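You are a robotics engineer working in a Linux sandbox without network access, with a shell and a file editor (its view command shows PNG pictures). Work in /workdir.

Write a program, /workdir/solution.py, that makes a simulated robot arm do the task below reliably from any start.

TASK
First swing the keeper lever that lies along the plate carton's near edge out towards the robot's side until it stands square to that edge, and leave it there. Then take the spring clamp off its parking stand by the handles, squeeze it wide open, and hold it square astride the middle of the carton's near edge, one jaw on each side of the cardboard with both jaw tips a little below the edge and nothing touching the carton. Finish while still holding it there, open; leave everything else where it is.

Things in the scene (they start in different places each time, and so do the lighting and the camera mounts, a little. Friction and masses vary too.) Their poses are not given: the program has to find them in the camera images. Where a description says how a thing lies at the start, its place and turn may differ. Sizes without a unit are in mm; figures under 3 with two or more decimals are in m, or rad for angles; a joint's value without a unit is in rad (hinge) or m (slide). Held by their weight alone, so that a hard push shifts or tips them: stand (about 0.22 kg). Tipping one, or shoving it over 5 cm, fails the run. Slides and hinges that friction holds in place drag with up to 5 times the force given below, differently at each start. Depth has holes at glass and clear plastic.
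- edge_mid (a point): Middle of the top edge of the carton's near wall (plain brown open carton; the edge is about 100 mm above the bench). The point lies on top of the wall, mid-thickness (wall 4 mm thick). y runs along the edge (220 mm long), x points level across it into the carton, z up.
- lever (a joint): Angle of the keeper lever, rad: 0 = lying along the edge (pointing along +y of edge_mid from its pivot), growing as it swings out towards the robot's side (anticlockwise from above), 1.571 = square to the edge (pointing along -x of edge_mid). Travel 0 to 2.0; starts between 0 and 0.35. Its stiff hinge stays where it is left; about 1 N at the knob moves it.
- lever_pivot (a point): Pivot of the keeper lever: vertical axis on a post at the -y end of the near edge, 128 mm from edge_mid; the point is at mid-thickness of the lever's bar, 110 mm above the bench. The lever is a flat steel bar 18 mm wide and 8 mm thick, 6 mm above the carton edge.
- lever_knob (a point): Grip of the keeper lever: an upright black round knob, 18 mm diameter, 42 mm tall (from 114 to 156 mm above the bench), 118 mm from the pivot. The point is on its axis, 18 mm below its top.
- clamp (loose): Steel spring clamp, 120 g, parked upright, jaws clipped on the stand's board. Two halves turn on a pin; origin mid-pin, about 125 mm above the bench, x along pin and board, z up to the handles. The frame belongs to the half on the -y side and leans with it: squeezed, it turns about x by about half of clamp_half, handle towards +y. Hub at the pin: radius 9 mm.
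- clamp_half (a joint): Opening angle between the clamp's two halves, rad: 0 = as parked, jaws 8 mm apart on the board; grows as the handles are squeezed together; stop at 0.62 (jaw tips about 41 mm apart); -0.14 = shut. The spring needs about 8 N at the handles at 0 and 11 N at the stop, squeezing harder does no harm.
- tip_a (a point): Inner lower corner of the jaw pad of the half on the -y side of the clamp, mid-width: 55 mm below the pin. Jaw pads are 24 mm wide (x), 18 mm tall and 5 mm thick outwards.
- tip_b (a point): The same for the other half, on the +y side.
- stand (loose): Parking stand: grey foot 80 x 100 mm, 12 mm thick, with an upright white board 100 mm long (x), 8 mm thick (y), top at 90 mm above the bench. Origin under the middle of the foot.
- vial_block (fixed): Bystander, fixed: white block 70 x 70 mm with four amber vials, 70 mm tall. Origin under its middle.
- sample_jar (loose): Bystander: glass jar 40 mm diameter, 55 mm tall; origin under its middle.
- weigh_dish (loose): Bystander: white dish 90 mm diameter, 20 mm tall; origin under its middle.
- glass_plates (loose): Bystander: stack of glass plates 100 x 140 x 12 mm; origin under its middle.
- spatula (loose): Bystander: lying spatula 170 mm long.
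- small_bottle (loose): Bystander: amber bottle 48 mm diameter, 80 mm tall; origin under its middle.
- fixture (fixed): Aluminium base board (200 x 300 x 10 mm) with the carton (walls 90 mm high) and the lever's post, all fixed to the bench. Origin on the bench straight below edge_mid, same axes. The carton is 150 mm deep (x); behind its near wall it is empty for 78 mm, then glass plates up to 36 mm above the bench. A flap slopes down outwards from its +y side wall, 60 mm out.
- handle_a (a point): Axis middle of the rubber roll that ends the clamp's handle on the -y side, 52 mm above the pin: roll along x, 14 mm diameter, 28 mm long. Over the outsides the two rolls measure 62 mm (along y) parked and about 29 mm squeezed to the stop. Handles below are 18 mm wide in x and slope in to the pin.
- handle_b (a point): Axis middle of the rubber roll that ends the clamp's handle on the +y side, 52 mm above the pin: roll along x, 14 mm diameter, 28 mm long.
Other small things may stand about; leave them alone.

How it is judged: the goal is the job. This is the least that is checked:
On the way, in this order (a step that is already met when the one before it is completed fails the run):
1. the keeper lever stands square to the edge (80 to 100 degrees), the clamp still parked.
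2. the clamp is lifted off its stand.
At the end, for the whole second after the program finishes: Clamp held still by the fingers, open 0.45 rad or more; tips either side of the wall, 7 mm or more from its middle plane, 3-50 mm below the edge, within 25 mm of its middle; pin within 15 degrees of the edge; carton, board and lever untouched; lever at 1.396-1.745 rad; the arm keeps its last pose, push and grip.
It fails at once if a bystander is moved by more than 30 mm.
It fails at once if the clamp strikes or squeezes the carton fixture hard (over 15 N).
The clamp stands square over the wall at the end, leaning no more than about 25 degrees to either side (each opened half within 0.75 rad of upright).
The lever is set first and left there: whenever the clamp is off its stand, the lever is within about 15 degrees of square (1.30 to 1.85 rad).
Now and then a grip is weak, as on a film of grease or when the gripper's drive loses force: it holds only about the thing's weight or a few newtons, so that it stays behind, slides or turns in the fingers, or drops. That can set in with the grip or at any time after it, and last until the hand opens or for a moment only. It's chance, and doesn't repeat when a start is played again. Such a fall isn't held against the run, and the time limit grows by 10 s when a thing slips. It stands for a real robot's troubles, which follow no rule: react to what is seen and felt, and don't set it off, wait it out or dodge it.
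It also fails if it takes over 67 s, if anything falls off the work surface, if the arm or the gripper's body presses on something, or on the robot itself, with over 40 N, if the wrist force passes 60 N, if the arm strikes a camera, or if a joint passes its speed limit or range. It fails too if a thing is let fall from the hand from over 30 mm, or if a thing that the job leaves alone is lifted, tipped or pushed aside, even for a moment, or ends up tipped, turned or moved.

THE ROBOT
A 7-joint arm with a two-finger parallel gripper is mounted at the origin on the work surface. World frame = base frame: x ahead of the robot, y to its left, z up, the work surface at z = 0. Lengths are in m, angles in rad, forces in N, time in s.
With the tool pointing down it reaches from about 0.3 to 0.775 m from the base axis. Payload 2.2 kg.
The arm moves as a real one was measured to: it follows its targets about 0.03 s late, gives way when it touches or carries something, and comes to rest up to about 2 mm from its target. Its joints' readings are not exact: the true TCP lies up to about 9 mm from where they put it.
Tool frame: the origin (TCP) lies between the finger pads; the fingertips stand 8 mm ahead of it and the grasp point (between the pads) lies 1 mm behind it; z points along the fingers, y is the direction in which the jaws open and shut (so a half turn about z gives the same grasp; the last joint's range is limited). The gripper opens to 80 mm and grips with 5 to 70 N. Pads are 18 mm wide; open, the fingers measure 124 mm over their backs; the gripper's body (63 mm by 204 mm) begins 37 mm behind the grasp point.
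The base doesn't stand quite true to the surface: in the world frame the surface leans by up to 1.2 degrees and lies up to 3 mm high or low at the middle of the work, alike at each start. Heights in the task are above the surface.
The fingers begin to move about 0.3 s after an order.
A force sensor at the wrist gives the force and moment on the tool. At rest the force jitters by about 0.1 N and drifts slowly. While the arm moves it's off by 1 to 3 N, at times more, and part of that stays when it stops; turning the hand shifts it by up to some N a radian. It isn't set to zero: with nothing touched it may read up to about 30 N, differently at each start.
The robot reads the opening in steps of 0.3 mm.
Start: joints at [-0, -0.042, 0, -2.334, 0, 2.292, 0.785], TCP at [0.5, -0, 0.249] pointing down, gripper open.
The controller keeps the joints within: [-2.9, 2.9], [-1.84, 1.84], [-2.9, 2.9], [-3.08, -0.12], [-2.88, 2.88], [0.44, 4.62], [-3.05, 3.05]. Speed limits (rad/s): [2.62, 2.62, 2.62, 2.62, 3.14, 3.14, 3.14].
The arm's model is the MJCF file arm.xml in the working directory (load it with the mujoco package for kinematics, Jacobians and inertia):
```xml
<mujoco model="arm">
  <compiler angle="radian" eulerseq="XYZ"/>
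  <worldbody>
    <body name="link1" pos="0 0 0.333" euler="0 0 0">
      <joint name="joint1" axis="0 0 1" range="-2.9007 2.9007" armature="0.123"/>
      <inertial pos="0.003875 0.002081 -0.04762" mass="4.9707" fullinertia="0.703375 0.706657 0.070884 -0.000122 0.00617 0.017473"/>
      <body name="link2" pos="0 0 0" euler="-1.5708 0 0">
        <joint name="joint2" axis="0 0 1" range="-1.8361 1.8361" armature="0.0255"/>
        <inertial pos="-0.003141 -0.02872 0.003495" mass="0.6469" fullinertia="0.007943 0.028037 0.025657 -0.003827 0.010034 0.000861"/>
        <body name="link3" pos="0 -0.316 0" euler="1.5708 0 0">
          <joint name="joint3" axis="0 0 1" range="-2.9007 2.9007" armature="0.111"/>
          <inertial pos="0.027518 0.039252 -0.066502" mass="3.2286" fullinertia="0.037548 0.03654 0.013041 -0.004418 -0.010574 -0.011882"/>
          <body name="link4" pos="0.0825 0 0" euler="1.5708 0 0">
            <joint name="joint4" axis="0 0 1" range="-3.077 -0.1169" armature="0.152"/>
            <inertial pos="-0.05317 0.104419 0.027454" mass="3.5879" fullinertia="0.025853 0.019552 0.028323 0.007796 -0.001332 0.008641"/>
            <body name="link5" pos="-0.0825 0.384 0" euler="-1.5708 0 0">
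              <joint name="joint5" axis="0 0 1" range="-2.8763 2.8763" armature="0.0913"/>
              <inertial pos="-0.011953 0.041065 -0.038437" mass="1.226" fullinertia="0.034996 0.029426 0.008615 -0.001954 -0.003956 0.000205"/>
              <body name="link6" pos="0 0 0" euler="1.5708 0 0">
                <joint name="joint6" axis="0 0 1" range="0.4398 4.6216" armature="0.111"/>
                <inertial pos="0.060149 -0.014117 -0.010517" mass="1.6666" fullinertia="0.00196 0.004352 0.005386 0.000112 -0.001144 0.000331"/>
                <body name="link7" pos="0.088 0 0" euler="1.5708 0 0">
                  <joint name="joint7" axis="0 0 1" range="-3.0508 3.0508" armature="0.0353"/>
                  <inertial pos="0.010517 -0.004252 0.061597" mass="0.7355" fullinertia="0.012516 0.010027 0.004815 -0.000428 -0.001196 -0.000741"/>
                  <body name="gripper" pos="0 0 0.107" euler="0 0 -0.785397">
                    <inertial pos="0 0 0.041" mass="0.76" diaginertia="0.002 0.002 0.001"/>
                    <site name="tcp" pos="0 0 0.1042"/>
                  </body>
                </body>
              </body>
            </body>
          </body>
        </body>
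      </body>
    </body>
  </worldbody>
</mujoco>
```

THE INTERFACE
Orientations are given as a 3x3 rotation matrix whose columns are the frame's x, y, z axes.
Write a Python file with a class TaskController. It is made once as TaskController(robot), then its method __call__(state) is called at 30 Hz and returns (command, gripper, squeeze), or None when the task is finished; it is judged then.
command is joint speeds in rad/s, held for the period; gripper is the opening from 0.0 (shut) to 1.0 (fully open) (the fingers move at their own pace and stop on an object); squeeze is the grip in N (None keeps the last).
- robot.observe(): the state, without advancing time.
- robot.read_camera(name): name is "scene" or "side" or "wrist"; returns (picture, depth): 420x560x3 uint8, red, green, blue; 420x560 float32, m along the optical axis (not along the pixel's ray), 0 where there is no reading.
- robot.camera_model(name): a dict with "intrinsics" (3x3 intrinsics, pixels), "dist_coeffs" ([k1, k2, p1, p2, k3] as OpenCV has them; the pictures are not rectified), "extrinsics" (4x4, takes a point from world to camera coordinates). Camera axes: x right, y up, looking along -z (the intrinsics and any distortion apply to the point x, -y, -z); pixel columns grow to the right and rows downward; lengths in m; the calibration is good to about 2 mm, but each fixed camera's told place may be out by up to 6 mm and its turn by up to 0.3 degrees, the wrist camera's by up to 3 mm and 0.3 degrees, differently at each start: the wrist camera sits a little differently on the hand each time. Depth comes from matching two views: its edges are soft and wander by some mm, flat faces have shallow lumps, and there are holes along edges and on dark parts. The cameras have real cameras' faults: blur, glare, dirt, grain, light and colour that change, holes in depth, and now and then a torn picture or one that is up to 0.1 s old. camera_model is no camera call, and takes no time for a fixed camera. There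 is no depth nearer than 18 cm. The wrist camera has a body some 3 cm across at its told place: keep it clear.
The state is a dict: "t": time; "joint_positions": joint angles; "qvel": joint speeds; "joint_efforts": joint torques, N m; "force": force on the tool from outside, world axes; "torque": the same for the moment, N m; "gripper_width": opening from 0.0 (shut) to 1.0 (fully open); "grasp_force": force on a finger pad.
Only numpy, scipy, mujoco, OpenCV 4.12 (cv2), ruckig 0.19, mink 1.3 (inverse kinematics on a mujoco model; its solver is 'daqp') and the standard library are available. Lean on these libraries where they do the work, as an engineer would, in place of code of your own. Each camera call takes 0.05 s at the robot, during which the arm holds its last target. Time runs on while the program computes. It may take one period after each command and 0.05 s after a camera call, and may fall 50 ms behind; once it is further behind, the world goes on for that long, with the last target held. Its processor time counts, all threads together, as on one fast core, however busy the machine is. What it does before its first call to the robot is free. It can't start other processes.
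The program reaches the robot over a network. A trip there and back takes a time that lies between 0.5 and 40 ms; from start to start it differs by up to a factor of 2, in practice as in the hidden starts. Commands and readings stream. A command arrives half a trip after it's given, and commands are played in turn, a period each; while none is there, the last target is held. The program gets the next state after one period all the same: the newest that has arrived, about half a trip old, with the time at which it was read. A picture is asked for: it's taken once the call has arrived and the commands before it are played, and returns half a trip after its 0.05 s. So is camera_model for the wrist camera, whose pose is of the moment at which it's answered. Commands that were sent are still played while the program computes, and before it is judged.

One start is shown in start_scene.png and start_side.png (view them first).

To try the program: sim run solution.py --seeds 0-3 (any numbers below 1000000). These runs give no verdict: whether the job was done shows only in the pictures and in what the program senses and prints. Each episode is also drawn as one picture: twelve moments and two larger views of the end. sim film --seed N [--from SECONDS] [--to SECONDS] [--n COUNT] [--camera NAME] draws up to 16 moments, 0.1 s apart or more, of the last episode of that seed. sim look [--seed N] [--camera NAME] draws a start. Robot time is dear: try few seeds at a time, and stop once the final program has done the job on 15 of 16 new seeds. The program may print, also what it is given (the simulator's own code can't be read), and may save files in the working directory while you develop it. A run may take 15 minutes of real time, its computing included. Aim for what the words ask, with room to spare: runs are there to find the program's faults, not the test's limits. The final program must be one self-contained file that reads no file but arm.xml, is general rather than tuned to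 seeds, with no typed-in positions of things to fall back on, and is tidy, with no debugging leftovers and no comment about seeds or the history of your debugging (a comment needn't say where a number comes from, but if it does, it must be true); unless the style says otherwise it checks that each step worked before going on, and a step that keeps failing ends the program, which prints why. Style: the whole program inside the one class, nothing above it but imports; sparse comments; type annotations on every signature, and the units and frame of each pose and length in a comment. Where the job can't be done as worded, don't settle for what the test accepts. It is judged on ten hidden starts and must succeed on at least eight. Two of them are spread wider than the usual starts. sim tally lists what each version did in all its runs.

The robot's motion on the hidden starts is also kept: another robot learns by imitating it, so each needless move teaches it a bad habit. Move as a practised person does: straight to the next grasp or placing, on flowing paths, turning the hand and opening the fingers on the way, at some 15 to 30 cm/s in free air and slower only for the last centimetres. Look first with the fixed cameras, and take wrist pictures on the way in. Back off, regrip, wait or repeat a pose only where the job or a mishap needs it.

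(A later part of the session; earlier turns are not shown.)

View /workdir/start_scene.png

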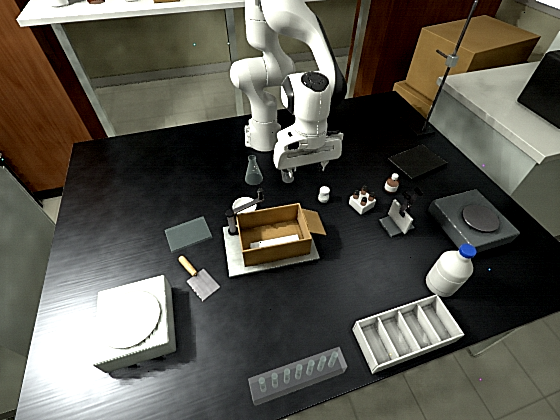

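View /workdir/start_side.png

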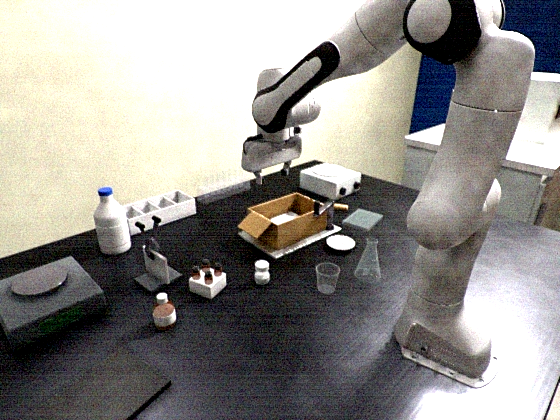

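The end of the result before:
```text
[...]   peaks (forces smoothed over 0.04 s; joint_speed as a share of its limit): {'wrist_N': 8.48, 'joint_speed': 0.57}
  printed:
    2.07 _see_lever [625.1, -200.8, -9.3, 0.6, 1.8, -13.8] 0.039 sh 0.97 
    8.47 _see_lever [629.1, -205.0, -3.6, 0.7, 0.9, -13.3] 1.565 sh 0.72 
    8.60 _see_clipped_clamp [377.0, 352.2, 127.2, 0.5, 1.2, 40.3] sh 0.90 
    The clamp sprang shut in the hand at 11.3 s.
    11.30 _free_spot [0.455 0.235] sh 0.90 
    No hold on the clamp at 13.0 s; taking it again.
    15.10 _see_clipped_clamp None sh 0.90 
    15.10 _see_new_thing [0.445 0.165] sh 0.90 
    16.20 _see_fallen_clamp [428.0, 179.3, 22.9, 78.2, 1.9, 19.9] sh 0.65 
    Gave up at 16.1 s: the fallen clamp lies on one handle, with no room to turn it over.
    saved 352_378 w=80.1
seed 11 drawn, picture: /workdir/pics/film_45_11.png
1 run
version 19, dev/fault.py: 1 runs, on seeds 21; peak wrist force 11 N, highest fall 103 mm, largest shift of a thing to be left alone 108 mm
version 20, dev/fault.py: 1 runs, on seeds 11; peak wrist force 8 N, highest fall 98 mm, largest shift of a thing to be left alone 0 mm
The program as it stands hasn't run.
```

```bash
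cd /workdir; sed -n 1,305p solution.py; python -m pyflakes solution.py 2>&1 | head; wc -l solution.py
```

```text
from collections.abc import Callable, Generator, Sequence
from typing import Any

import cv2
import mink
import mujoco
import numpy as np
import ruckig
from scipy import ndimage
from scipy.interpolate import BSpline
from scipy.spatial import cKDTree
from scipy.spatial.transform import Rotation, Slerp


class TaskController:
    """Swings the keeper lever out, then holds the opened clamp astride the carton's edge.

    Lengths are in m, angles in rad, forces in N and times in s. A pose is a 4x4 matrix. Poses and
    points are in the world frame unless a comment names another. The fixture frame is the task's;
    the clamp frame is at mid-pin, x along the pin, z midway between the handles; the bench frame
    is the world frame laid onto the work surface.
    """

    Steps = Generator[np.ndarray, None, Any]  # yields joint speeds, rad/s, once per period

    DT = 1 / 30
    TRIES = 4
    STROKE = 0.080  # m between the open fingers
    DOWN = np.diag([1.0, -1.0, -1.0, 1.0])  # pose of a downward tool in an upright frame
    CLEAR_Z = 0.28  # m, world: a TCP height that keeps hand and clamp above the work

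    EDGE_Z = 0.100  # m, fixture frame
    CARTON_X = 0.074  # m, fixture frame: middle of the carton
    PIVOT_Y = -0.128  # m, fixture frame
    KNOB_Z = 0.140  # m, fixture frame: where the TCP takes the knob
    LEVER_ARM = 0.118  # m from pivot to knob
    TIP_DEPTH = 0.016  # m that the jaw tips end below the edge

    BOARD_Z = 0.090  # m, bench frame: top of the stand's board
    PIN_Z = 0.125  # m, bench frame: the parked clamp's pin
    GRIP_Z = 0.048  # m, clamp frame: where the TCP takes the handles
    ROLL_Z, TIP_Z = 0.057, -0.051  # m, clamp frame: rolls and jaw tips when wide open
    SHUT, PARKED, WIDE_OPEN = -0.14, 0.0, 0.62  # rad between the clamp's halves

    fixture: np.ndarray  # pose, world
    lever: float  # rad
    clamp: np.ndarray  # pose, world: where it was last seen or let go
    held: np.ndarray  # pose of the held clamp, tool frame
    first_depth: dict[str, np.ndarray]  # m: the fixed cameras' depth pictures of the start
    benches: dict[str, np.ndarray]  # pose of the bench frame by each fixed camera, world
    surveyed: np.ndarray  # points below the hand at the start, m, bench frame
    obstacles: np.ndarray  # points around the clamp, m, world

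    def __init__(self, robot: Any) -> None:
        cv2.setNumThreads(1)
        model = mujoco.MjModel.from_xml_path("arm.xml")
        self.target = mink.Configuration(model)
        self.measured = mink.Configuration(model)
        self.reach = mink.FrameTask("tcp", "site", position_cost=1.0, orientation_cost=0.3)
        self.posture = mink.PostureTask(model, cost=2e-3)
        self.limits = [mink.ConfigurationLimit(model, min_distance_from_limits=0.06)]
        self.rng = np.random.default_rng(0)
        self.carton_shape = self._carton_shape()
        self.clamp_shapes = {angle: self._clamp_shape(angle) for angle in (self.SHUT, self.PARKED, self.WIDE_OPEN)}

        self.robot = robot
        self.state = robot.observe()
        self.target.update(self.state["joint_positions"])
        self.posture.set_target(self.state["joint_positions"])
        self.opening, self.squeeze = self.STROKE, 15.0  # m, N
        self.cameras = {name: robot.camera_model(name) for name in ("scene", "side", "wrist")}
        self.rays = {name: self._rays(camera) for name, camera in self.cameras.items()}
        self.mount = np.linalg.inv(self.cameras["wrist"]["extrinsics"] @ self._tcp())  # wrist camera, tool frame
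        self.steps = self._job()

    def __call__(self, state: dict[str, Any]) -> tuple[np.ndarray, float, float] | None:
        self.state = state
        try:
            return next(self.steps), self.opening / self.STROKE, self.squeeze
        except StopIteration:
            return None
        except RuntimeError as reason:
            print(f"Gave up at {state['t']:.1f} s: {reason}.")
            return None

    # ---- the job ----

    def _job(self) -> Steps:
        self._centre_wrist_camera()
        self._insist(self._survey, "the carton, the lever or the parked clamp is not to be seen")
        yield from self._set_lever()
        self.clamp = self._insist(self._see_clipped_clamp, "the parked clamp is not to be seen from above")
        grip = self._easiest(self._half_turns(self.clamp @ self._pose(z=self.GRIP_Z) @ self.DOWN))
        for _ in range(self.TRIES):
            if (yield from self._take_clamp(grip)) and (yield from self._straddle_edge()):
                x, y, z = 1000 * self._tips()
                print(f"Done at {self.state['t']:.1f} s: lever at {self.lever:.2f} rad, jaw tips centred {x:+.1f} mm "
                      f"across and {y:+.1f} mm along the edge, {1000 * self.EDGE_Z - z:.1f} mm below it.")
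                return
            print(f"No hold on the clamp at {self.state['t']:.1f} s; taking it again.")
            grip = yield from self._find_clamp_again()
        raise RuntimeError("the clamp keeps getting away")

    def _knob_grip(self, angle: float, rise: float = 0.0) -> np.ndarray:
        """Tool pose `rise` m above the knob at this lever angle, with the jaws across the lever."""
        knob = (self.fixture @ self._pose(y=self.PIVOT_Y, yaw=angle)
                @ self._pose(y=self.LEVER_ARM, z=self.KNOB_Z + rise, yaw=-np.pi / 2))
        # The knob is round, so the hand may turn less where the last joint would near its limit.
        turn = np.arctan2(knob[1, 3], knob[0, 3]) - np.arctan2(knob[1, 0], knob[0, 0])
        return knob @ self._pose(yaw=max(0.0, turn - 1.8)) @ self.DOWN

    def _set_lever(self) -> Steps:
        """Ends above the clamp, with the lever seen to stand square."""
        for attempt in range(self.TRIES):
            self.opening = 0.040
            yield from self._move(self._knob_grip(self.lever, rise=0.13))
            if attempt == 0:
                self.fixture, self.lever = self._insist(
                    lambda: self._see_lever("wrist"), "the lever is not to be seen from above")
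            yield from self._swing_lever()
            view = self.clamp @ self._pose(z=self.GRIP_Z + 0.12) @ self.DOWN
            yield from self._hop(self._easiest(self._half_turns(view)))
            _, self.lever = self._insist(
                lambda: self._see_lever("scene") or self._see_lever("side"), "the swung lever is not to be seen")
            if abs(self.lever - np.pi / 2) < 0.12:
                return
            print(f"The lever stands at {self.lever:.2f} rad; swinging it again.")
        raise RuntimeError("the lever will not stand square")

    def _swing_lever(self) -> Steps:
        arrived = yield from self._move(self._knob_grip(self.lever), gentle=True, grip=(0.0, 15.0), max_force=10.0)
        if arrived and (yield from self._until(lambda: self._width() < 0.022 and self.state["grasp_force"] > 0.5, 1.2)):
            # A little past square, since the arm gives way to the hinge's drag.
            end = np.pi / 2 + 0.015 * np.sign(np.pi / 2 - self.lever)
            arc = [self._knob_grip(angle)[:3, 3] for angle in np.linspace(self.lever, end, 12)[1:-1]]
            yield from self._move(self._knob_grip(end), arc, speed=0.18, grip=(self.STROKE, 15.0), max_force=30.0)
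        self.opening = self.STROKE
        yield from self._until(lambda: self._width() > 0.024 and self.state["grasp_force"] < 0.5, 1.5)

    def _holding(self) -> bool:
        """Whether the fingers hold the handles squeezed together."""
        return 0.020 < self._width() < 0.032

    def _take_clamp(self, grip: np.ndarray) -> Steps:
        """Takes the handles at the tool pose `grip`; returns whether the clamp opened."""
        self.held = np.linalg.inv(grip) @ self.clamp @ self._pose(z=-0.006)  # squeezing pushes the pin down
        if not (yield from self._move(grip, gentle=True, grip=(0.0, 50.0), max_force=10.0)):
            return False
        yield from self._until(lambda: self._holding() and self.state["grasp_force"] > 15, 1.6)
        if self._holding() and self.clamp[2, 3] < self.PIN_Z - 0.015:
            yield from self._rise()
        return self._holding()

    def _seats(self, rise: float = 0.0) -> list[np.ndarray]:
        """The two tool poses that put the held clamp `rise` m above its place astride the edge."""
        seat = self.fixture @ self._pose(z=self.EDGE_Z - self.TIP_DEPTH - self.TIP_Z + rise, yaw=np.pi / 2)
        return [clamp @ np.linalg.inv(self.held) for clamp in self._half_turns(seat)]

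    def _straddle_edge(self) -> Steps:
        """Returns True with the clamp seen in its place, False if it has to be taken again."""
        for _ in range(self.TRIES):
            if (yield from self._hop(self._easiest(self._seats(rise=0.06)), self._holding)):
                self._insist(lambda: self._see_held_clamp(refit=True), "the clamp is not to be seen in the hand")
                lowered = yield from self._move(self._easiest(self._seats()), speed=0.10, gentle=True,
                                                max_force=6.0, keep=self._holding)
                if lowered and self._seated():
                    return True
            if self._width() > 0.032 and not self._clipped():
                yield from self._regrip_on_bench()
            if not self._holding():
                return False
        raise RuntimeError("the clamp will not go cleanly astride the edge")

    def _tips(self) -> np.ndarray:
        """The point midway between the held clamp's jaw tips, m, fixture frame."""
        return self._into(self.fixture, (self._tcp() @ self.held @ [0, 0, self.TIP_Z, 1])[:3])

    def _hangs_straight(self) -> bool:
        """Whether the held clamp points along the fingers, so that the wrist camera has depth on its jaws."""
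        return bool(-self.held[2, 2] > np.cos(0.25))

    def _seated(self) -> bool:
        if self._hangs_straight():
            self._insist(lambda: self._see_held_clamp(refit=False), "the clamp is not to be seen at the edge")
        miss = np.abs(self._tips() - [0, 0, self.EDGE_Z - self.TIP_DEPTH])
        pin_along_edge = abs((self._tcp() @ self.held)[:3, 0] @ self.fixture[:3, 1])
        return bool(self._holding() and (miss < [0.006, 0.015, 0.008]).all() and pin_along_edge > np.cos(0.17))

    # ---- mishaps ----

    def _clipped(self) -> bool:
        """Whether the jaws of the clamp in the hand still reach round the carton's wall or the stand's board."""
        x, y, z = self._tips()
        stand = self._into(self.fixture, self.clamp[:3, 3])
        on_wall = abs(x) < 0.02 and abs(y) < 0.05 and z < self.EDGE_Z
        on_board = np.hypot(x - stand[0], y - stand[1]) < 0.02 and 0.03 < z < self.BOARD_Z
        return bool(on_wall or on_board)

    def _regrip_on_bench(self) -> Steps:
        """Stands a clamp that has sprung shut in the fingers on its tips, and takes a fresh grip."""
        def shut() -> bool:
            return self._width() > 0.032

        print(f"The clamp sprang shut in the hand at {self.state['t']:.1f} s.")
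        clamp = self._tcp() @ self.held
        clamp[:2, 3] = self._free_spot(clamp[:2, 3])
        rest = self._on_bench(self.fixture, clamp, 0.047) @ np.linalg.inv(self.held)
        if (yield from self._hop(self._raised(rest, self.CLEAR_Z - 0.03), shut)):
            yield from self._move(rest, gentle=True, max_force=10.0, keep=shut)
        if shut() and self._aim()[2, 3] < rest[2, 3] + 0.01:
            self.opening = self.STROKE
            yield from self._until(lambda: self._width() > self.STROKE - 0.002, 1.0)
            self.opening = 0.0
        yield from self._until(lambda: not shut(), 1.5)
        yield from self._until(lambda: self.state["grasp_force"] > 30, 0.3)
        if self._holding() and self._aim()[2, 3] < self.CLEAR_Z - 0.06:
            yield from self._rise()

    def _find_clamp_again(self) -> Steps:
        """Lets go, finds where the clamp has got to and returns a tool pose to take it at, from above."""
        self.clamp = self._tcp() @ self.held
        self.opening = self.STROKE
        yield from self._until(lambda: self._width() > self.STROKE - 0.005, 1.5)
        yield from self._rise()
        clamp = self._see_clipped_clamp()
        if clamp is None:
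            clamp = yield from self._lay_fallen_clamp_flat()
        self.clamp = clamp
        up = clamp[2, :3]  # the vertical, clamp frame
        lean = np.arctan2(up[0], up[2])
        for tilt in (0.7, 0.55, 0.4):
            grip = clamp @ self._pose(z=self.GRIP_Z, pitch=lean - np.clip(lean, -tilt, tilt)) @ self.DOWN
            grip[2, 3] += 0.004 * abs(up[0])
            grips = [pose for pose in self._half_turns(grip)
                     if self._fits(pose, self.STROKE) and self._travel(pose) < np.inf]
            if grips:
                grip = self._easiest(grips)
                yield from self._move(self._raised(grip, max(grip[2, 3] + 0.08, 0.2)))
                return grip
        raise RuntimeError("the clamp lies where the hand cannot take it without touching something else")

    def _lay_fallen_clamp_flat(self) -> Steps:
        """Returns the fallen clamp's pose, after turning it over if it lies on one handle."""
        place = self._insist(self._see_new_thing, "the fallen clamp is not to be seen")
        for _ in range(self.TRIES):
            view = self._pose(*place, self.CLEAR_Z - 0.04, yaw=np.arctan2(place[1], place[0])) @ self.DOWN
            yield from self._move(self._easiest([view]))
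            yield from self._until(lambda: np.abs(self.state["qvel"]).max() < 0.02, 0.5)
            clamp = self._insist(lambda: self._see_fallen_clamp(place), "the fallen clamp is not to be made out")
            if abs(clamp[2, 1]) < 0.4:
                return clamp
            place = yield from self._roll_over(clamp)
        raise RuntimeError("the fallen clamp will not lie flat")

    def _roll_over(self, clamp: np.ndarray) -> Steps:
        """Leans a clamp at this pose past its balance by the upper handle; returns the xy (m) it should fall to."""
        handle, gap = (clamp @ [0, 0.017 * np.sign(clamp[2, 1]), 0.027, 1])[:3], 0.04
        height, heading = self._into(self.fixture, handle)[2], np.arctan2(clamp[1, 0], clamp[0, 0])
        ways = []
        for foot in self._half_turns(self._on_bench(self.fixture, self._pose(*handle, yaw=heading))):
            leaning = foot @ self._pose(x=0.014, z=0.01, pitch=0.72) @ self._pose(x=-0.014)
            for pinch in self._half_turns(self._pose(z=height, yaw=np.pi / 2) @ self.DOWN):
                if self._fits(foot @ pinch, gap) and self._fits(leaning @ pinch, gap):
                    ways.append((self._travel(foot @ pinch) + self._travel(leaning @ pinch), foot, leaning, pinch))
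        travel, *way = min(ways, key=lambda way: way[0], default=(np.inf,))
        if travel == np.inf:
            raise RuntimeError("the fallen clamp lies on one handle, with no room to turn it over")
        foot, leaning, pinch = way
        self.opening = gap
        yield from self._move(self._raised(foot @ pinch, 0.14))
        if (yield from self._move(foot @ pinch, gentle=True, grip=(0.0, 15.0), max_force=8.0)):
            yield from self._until(lambda: self.state["grasp_force"] > 5, 1.0)
            yield from self._move(leaning @ pinch, speed=0.15, max_force=10.0)
        self.opening = gap
        yield from self._until(lambda: self._width() > gap - 0.002, 1.0)
        clear = self._aim() @ self._pose(z=-0.06)  # back along the fingers, or they would right it again
        yield from self._move(self._raised(clear, 0.18), [clear[:3, 3]] * 2)
        self.opening = self.STROKE
        return clamp[:2, 3] + 0.035 * foot[:2, 0]

    def _fits(self, tool: np.ndarray, opening: float) -> bool:
        """Whether the hand, open by `opening` m, can come straight down to this pose past the obstacles."""
        for rise in np.arange(0, 0.15, 0.01):
            local = self._into(tool, self.obstacles - [0, 0, rise])
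            x, y, z = np.abs(local[:, 0]), np.abs(local[:, 1]), local[:, 2]
            fingers = (x < 0.014) & (y < opening / 2 + 0.018 - 0.2 * z) & (z > -0.04) & (z < 0.010)
            body = (x < 0.036) & (y < 0.106) & (z < -0.034)
            camera = np.linalg.norm(local - self.mount[:3, 3], axis=1) < 0.03
            if (fingers | body | camera).sum() > 3:
                return False
        return bool((tool @ self.mount)[2, 3] > 0.035)

    def _free_spot(self, near: np.ndarray) -> np.ndarray:
        """The nearest xy (m) with bare bench around it and room for the hand above."""
        cell = 0.01
        height = self.surveyed[:, 2]
        bare = self._grid(self.surveyed[np.abs(height) < 0.005], cell) > 0
        bare &= self._grid(self.surveyed[height > 0.01], cell) < 2
        low = self._grid(self.surveyed[height > 0.125], cell) < 3
        roomy = ndimage.distance_transform_edt(bare) * cell > 0.04
        roomy &= ndimage.distance_transform_edt(low) * cell > 0.11
        spots = self._cell_centres(np.argwhere(roomy), cell)
        spots = spots[(np.abs(np.linalg.norm(spots, axis=1) - 0.53) < 0.19)
                      & (np.linalg.norm(spots - self._knob_grip(np.pi / 2)[:2, 3], axis=1) > 0.14)]
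        if not len(spots):
787 solution.py
```

```bash
cd /workdir; python - <<'E'
s=open('solution.py').read()
a='''        clamp = self._see_clipped_clamp()
        if clamp is None:
            clamp = yield'''
assert a in s
s=s.replace(a,'''        clamp = self._see_clipped_clamp()
        if clamp is None and (clamp := self._see_clipped_clamp()) is None:
            clamp = yield''')
s=s.replace("with the clamp seen in its place","with the clamp in its place")
open('solution.py','w').write(s)
E
sim run solution.py --seeds 5000-5007 | grep -v -E "printed|drawn"
```

```text
seed 5000: ran (15.02 s, 0.19 s of it while the program computed)
  peaks (forces smoothed over 0.04 s; joint_speed as a share of its limit): {'wrist_N': 6.12, 'joint_speed': 0.58}
    Done at 13.7 s: lever at 1.57 rad, jaw tips centred +0.4 mm across and -1.0 mm along the edge, 17.1 mm below it.
seed 5001: ran (13.66 s, 0.31 s of it while the program computed)
  peaks (forces smoothed over 0.04 s; joint_speed as a share of its limit): {'wrist_N': 6.12, 'joint_speed': 0.58}
    Done at 12.4 s: lever at 1.62 rad, jaw tips centred +0.7 mm across and -0.4 mm along the edge, 17.3 mm below it.
seed 5002: ran (13.17 s, 0.16 s of it while the program computed)
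  peaks (forces smoothed over 0.04 s; joint_speed as a share of its limit): {'wrist_N': 10.82, 'joint_speed': 0.57}
    Done at 11.9 s: lever at 1.65 rad, jaw tips centred +0.7 mm across and -0.6 mm along the edge, 17.1 mm below it.
seed 5003: ran (14.6 s, 0.13 s of it while the program computed)
  peaks (forces smoothed over 0.04 s; joint_speed as a share of its limit): {'wrist_N': 6.49, 'joint_speed': 0.6}
    Done at 13.3 s: lever at 1.62 rad, jaw tips centred +0.6 mm across and -0.4 mm along the edge, 17.1 mm below it.
seed 5004: ran (13.78 s, 0.13 s of it while the program computed)
  peaks (forces smoothed over 0.04 s; joint_speed as a share of its limit): {'wrist_N': 10.21, 'joint_speed': 0.61}
    Done at 12.5 s: lever at 1.59 rad, jaw tips centred +0.6 mm across and -0.8 mm along the edge, 16.8 mm below it.
seed 5005: ran (13.52 s, 0.28 s of it while the program computed)
  peaks (forces smoothed over 0.04 s; joint_speed as a share of its limit): {'wrist_N': 9.29, 'joint_speed': 0.56}
    Done at 12.2 s: lever at 1.63 rad, jaw tips centred +1.1 mm across and -0.4 mm along the edge, 16.8 mm below it.
seed 5006: ran (14.32 s, 0.22 s of it while the program computed)
  peaks (forces smoothed over 0.04 s; joint_speed as a share of its limit): {'wrist_N': 7.44, 'joint_speed': 0.56}
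    Done at 13.0 s: lever at 1.59 rad, jaw tips centred +0.9 mm across and -0.5 mm along the edge, 17.2 mm below it.
seed 5007: ran (13.67 s, 0.14 s of it while the program computed)
  peaks (forces smoothed over 0.04 s; joint_speed as a share of its limit): {'wrist_N': 7.5, 'joint_speed': 0.59}
    Done at 12.4 s: lever at 1.63 rad, jaw tips centred +0.8 mm across and -0.6 mm along the edge, 17.2 mm below it.
8 run
```

```bash
cd /workdir; sim run solution.py --seeds 5008-5015 | grep -v -E "printed|drawn"; sim tally | tail -2; python - <<'E'
import cv2,numpy as np,glob,os
def g(n):
    im=cv2.imread(max(glob.glob(f'pics/film_*_{n}.png'),key=os.path.getmtime))[675:]
    o=np.hstack([im[100:450,170:490],cv2.resize(im[110:285,790:1020],(460,350))]);cv2.putText(o,str(n),(5,20),0,.7,(0,255,255),2);return o
for k,nm in((5000,'a'),(5008,'b')):
    cv2.imwrite(f'pics/{nm}.png',np.vstack([np.hstack([g(k+2*i),g(k+2*i+1)]) for i in range(4)]))
E
```

View /workdir/pics/a.png

View /workdir/pics/b.png

```text
seed 5008: ran (14.78 s, 0.15 s of it while the program computed)
  peaks (forces smoothed over 0.04 s; joint_speed as a share of its limit): {'wrist_N': 12.16, 'joint_speed': 0.56}
    Done at 13.5 s: lever at 1.62 rad, jaw tips centred +0.3 mm across and -0.7 mm along the edge, 17.6 mm below it.
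seed 5009: ran (14.57 s, 0.22 s of it while the program computed)
  peaks (forces smoothed over 0.04 s; joint_speed as a share of its limit): {'wrist_N': 15.54, 'joint_speed': 0.61}
    Done at 13.3 s: lever at 1.56 rad, jaw tips centred +0.4 mm across and -1.0 mm along the edge, 16.8 mm below it.
seed 5010: ran (15.0 s, 0.17 s of it while the program computed)
  peaks (forces smoothed over 0.04 s; joint_speed as a share of its limit): {'wrist_N': 8.52, 'joint_speed': 0.6}
    Done at 13.7 s: lever at 1.58 rad, jaw tips centred +0.6 mm across and -0.9 mm along the edge, 17.2 mm below it.
seed 5011: ran (13.29 s, 0.18 s of it while the program computed)
  peaks (forces smoothed over 0.04 s; joint_speed as a share of its limit): {'wrist_N': 9.68, 'joint_speed': 0.6}
    Done at 12.0 s: lever at 1.62 rad, jaw tips centred +1.3 mm across and -0.9 mm along the edge, 17.0 mm below it.
seed 5012: ran (13.9 s, 0.19 s of it while the program computed)
  peaks (forces smoothed over 0.04 s; joint_speed as a share of its limit): {'wrist_N': 5.4, 'joint_speed': 0.56}
    Done at 12.6 s: lever at 1.60 rad, jaw tips centred +0.6 mm across and -0.1 mm along the edge, 17.2 mm below it.
seed 5013: ran (14.57 s, 0.2 s of it while the program computed)
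  peaks (forces smoothed over 0.04 s; joint_speed as a share of its limit): {'wrist_N': 6.61, 'joint_speed': 0.59}
    Done at 13.3 s: lever at 1.62 rad, jaw tips centred +0.7 mm across and -0.1 mm along the edge, 17.0 mm below it.
seed 5014: ran (14.27 s, 0.17 s of it while the program computed)
  peaks (forces smoothed over 0.04 s; joint_speed as a share of its limit): {'wrist_N': 11.09, 'joint_speed': 0.6}
    Done at 13.0 s: lever at 1.61 rad, jaw tips centred +0.6 mm across and -0.5 mm along the edge, 17.1 mm below it.
seed 5015: ran (15.36 s, 0.27 s of it while the program computed)
  peaks (forces smoothed over 0.04 s; joint_speed as a share of its limit): {'wrist_N': 8.87, 'joint_speed': 0.61}
    Done at 14.1 s: lever at 1.62 rad, jaw tips centred +0.6 mm across and -0.5 mm along the edge, 16.9 mm below it.
8 run
version 20, dev/fault.py: 1 runs, on seeds 11; peak wrist force 8 N, highest fall 98 mm, largest shift of a thing to be left alone 0 mm
version 21, solution.py as it stands: 16 runs, on seeds 5000-5015; peak wrist force 16 N, highest fall 0 mm, largest shift of a thing to be left alone 0 mm
```

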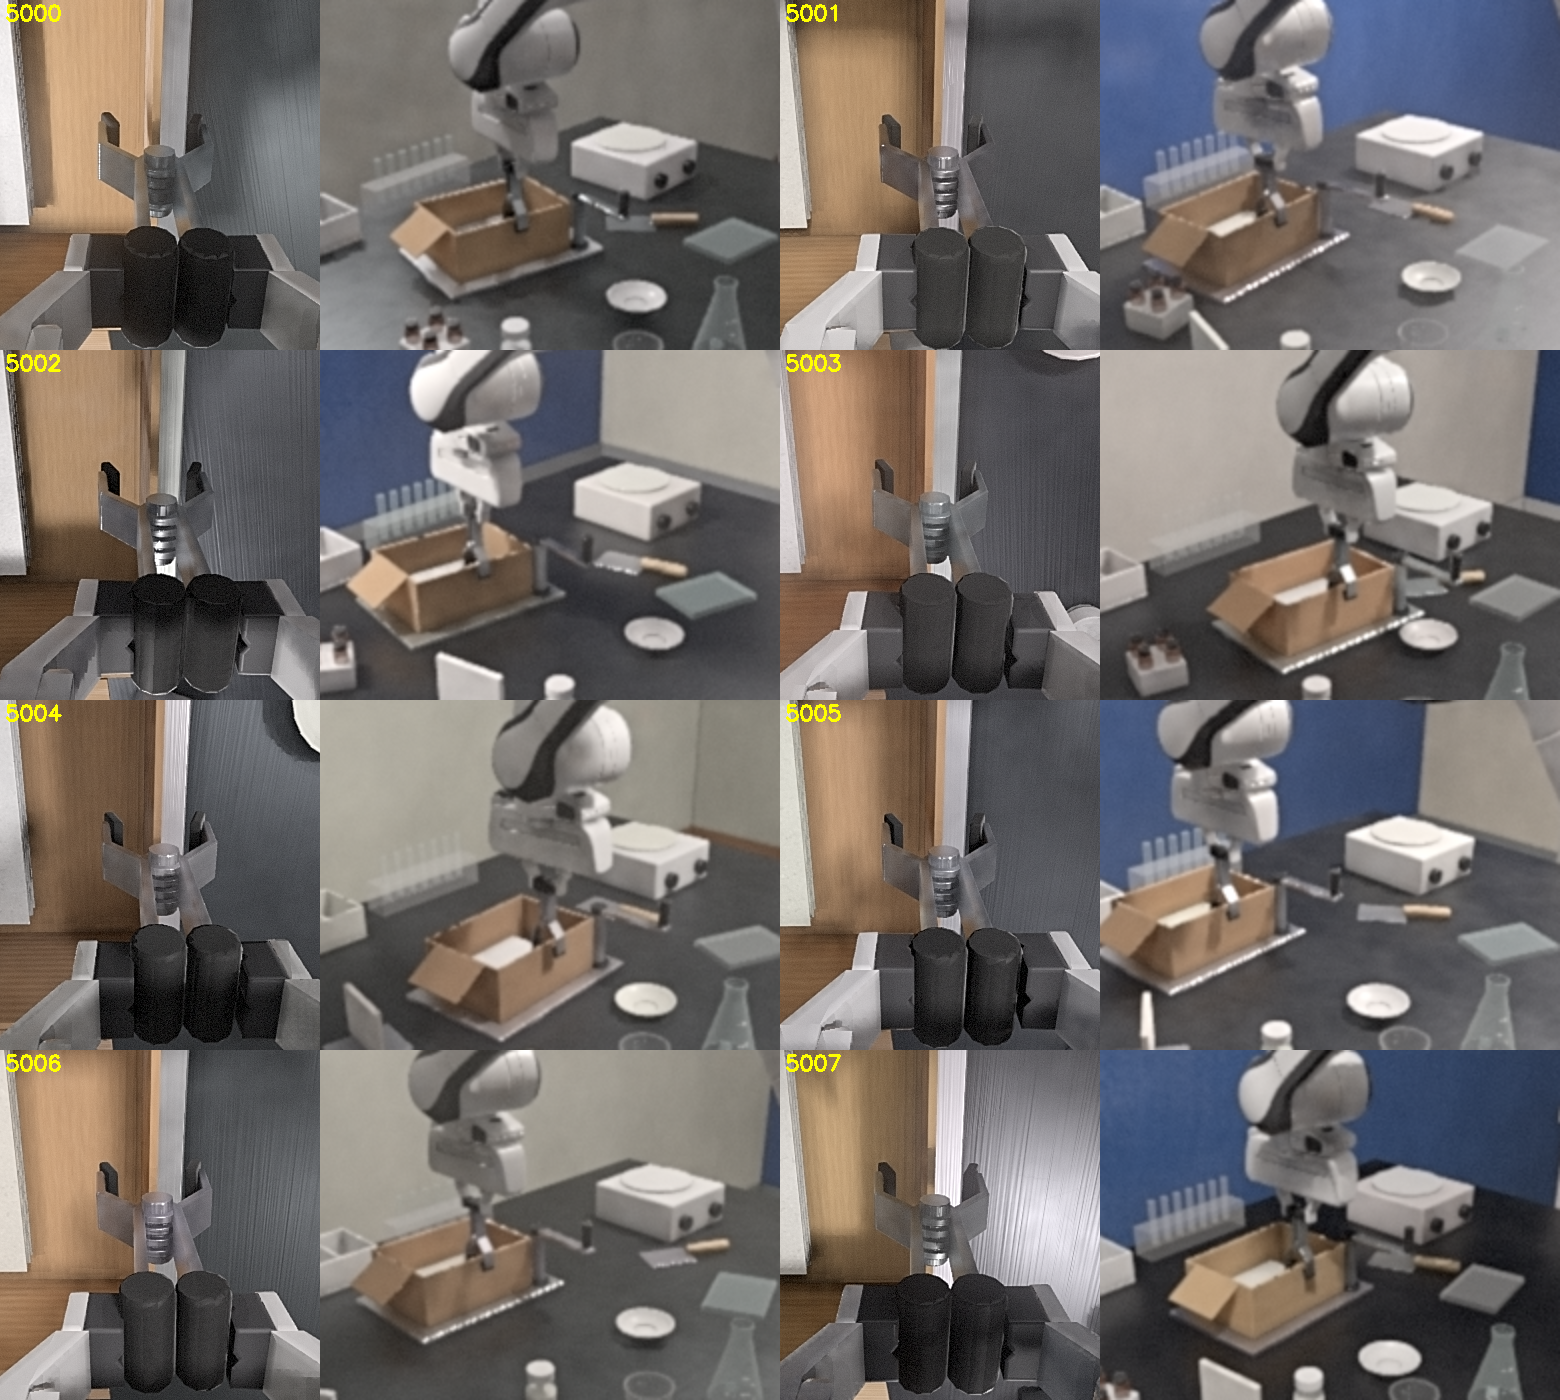

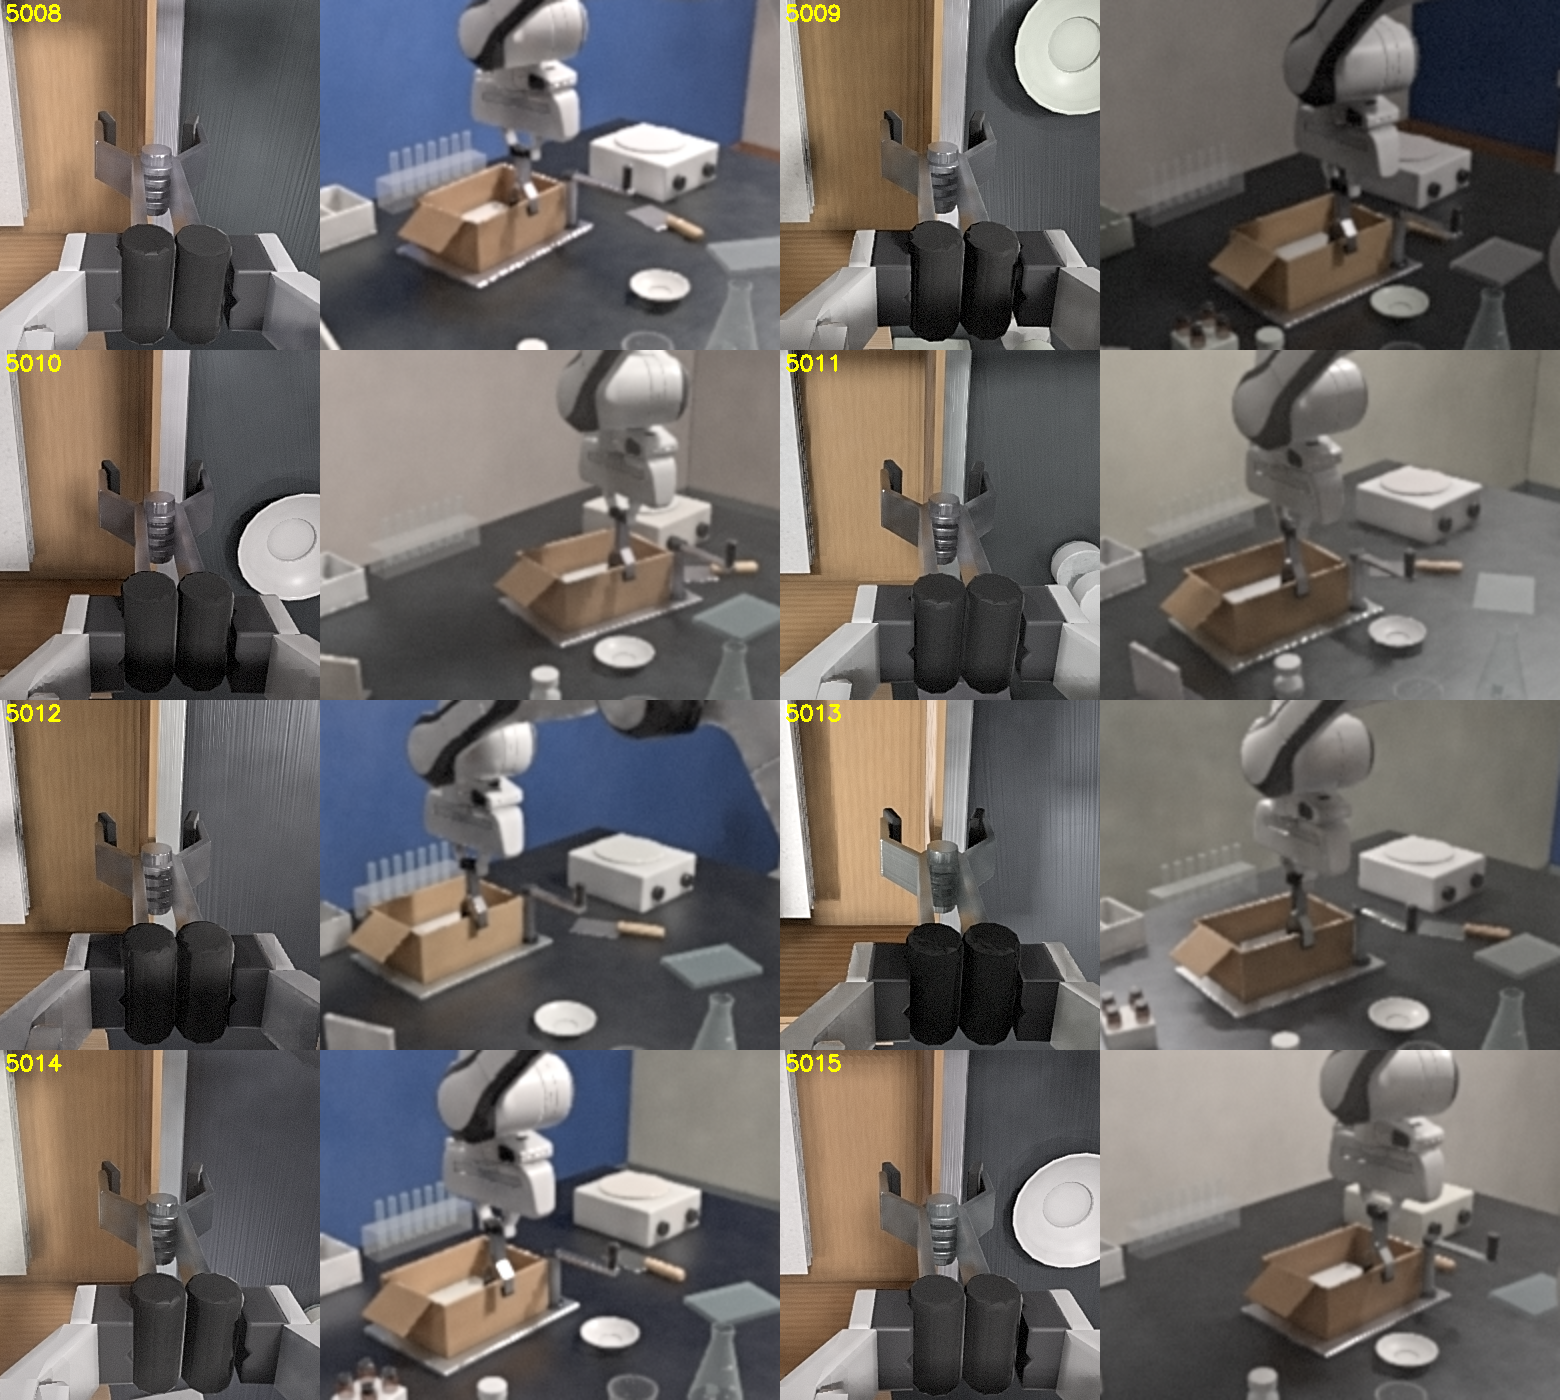

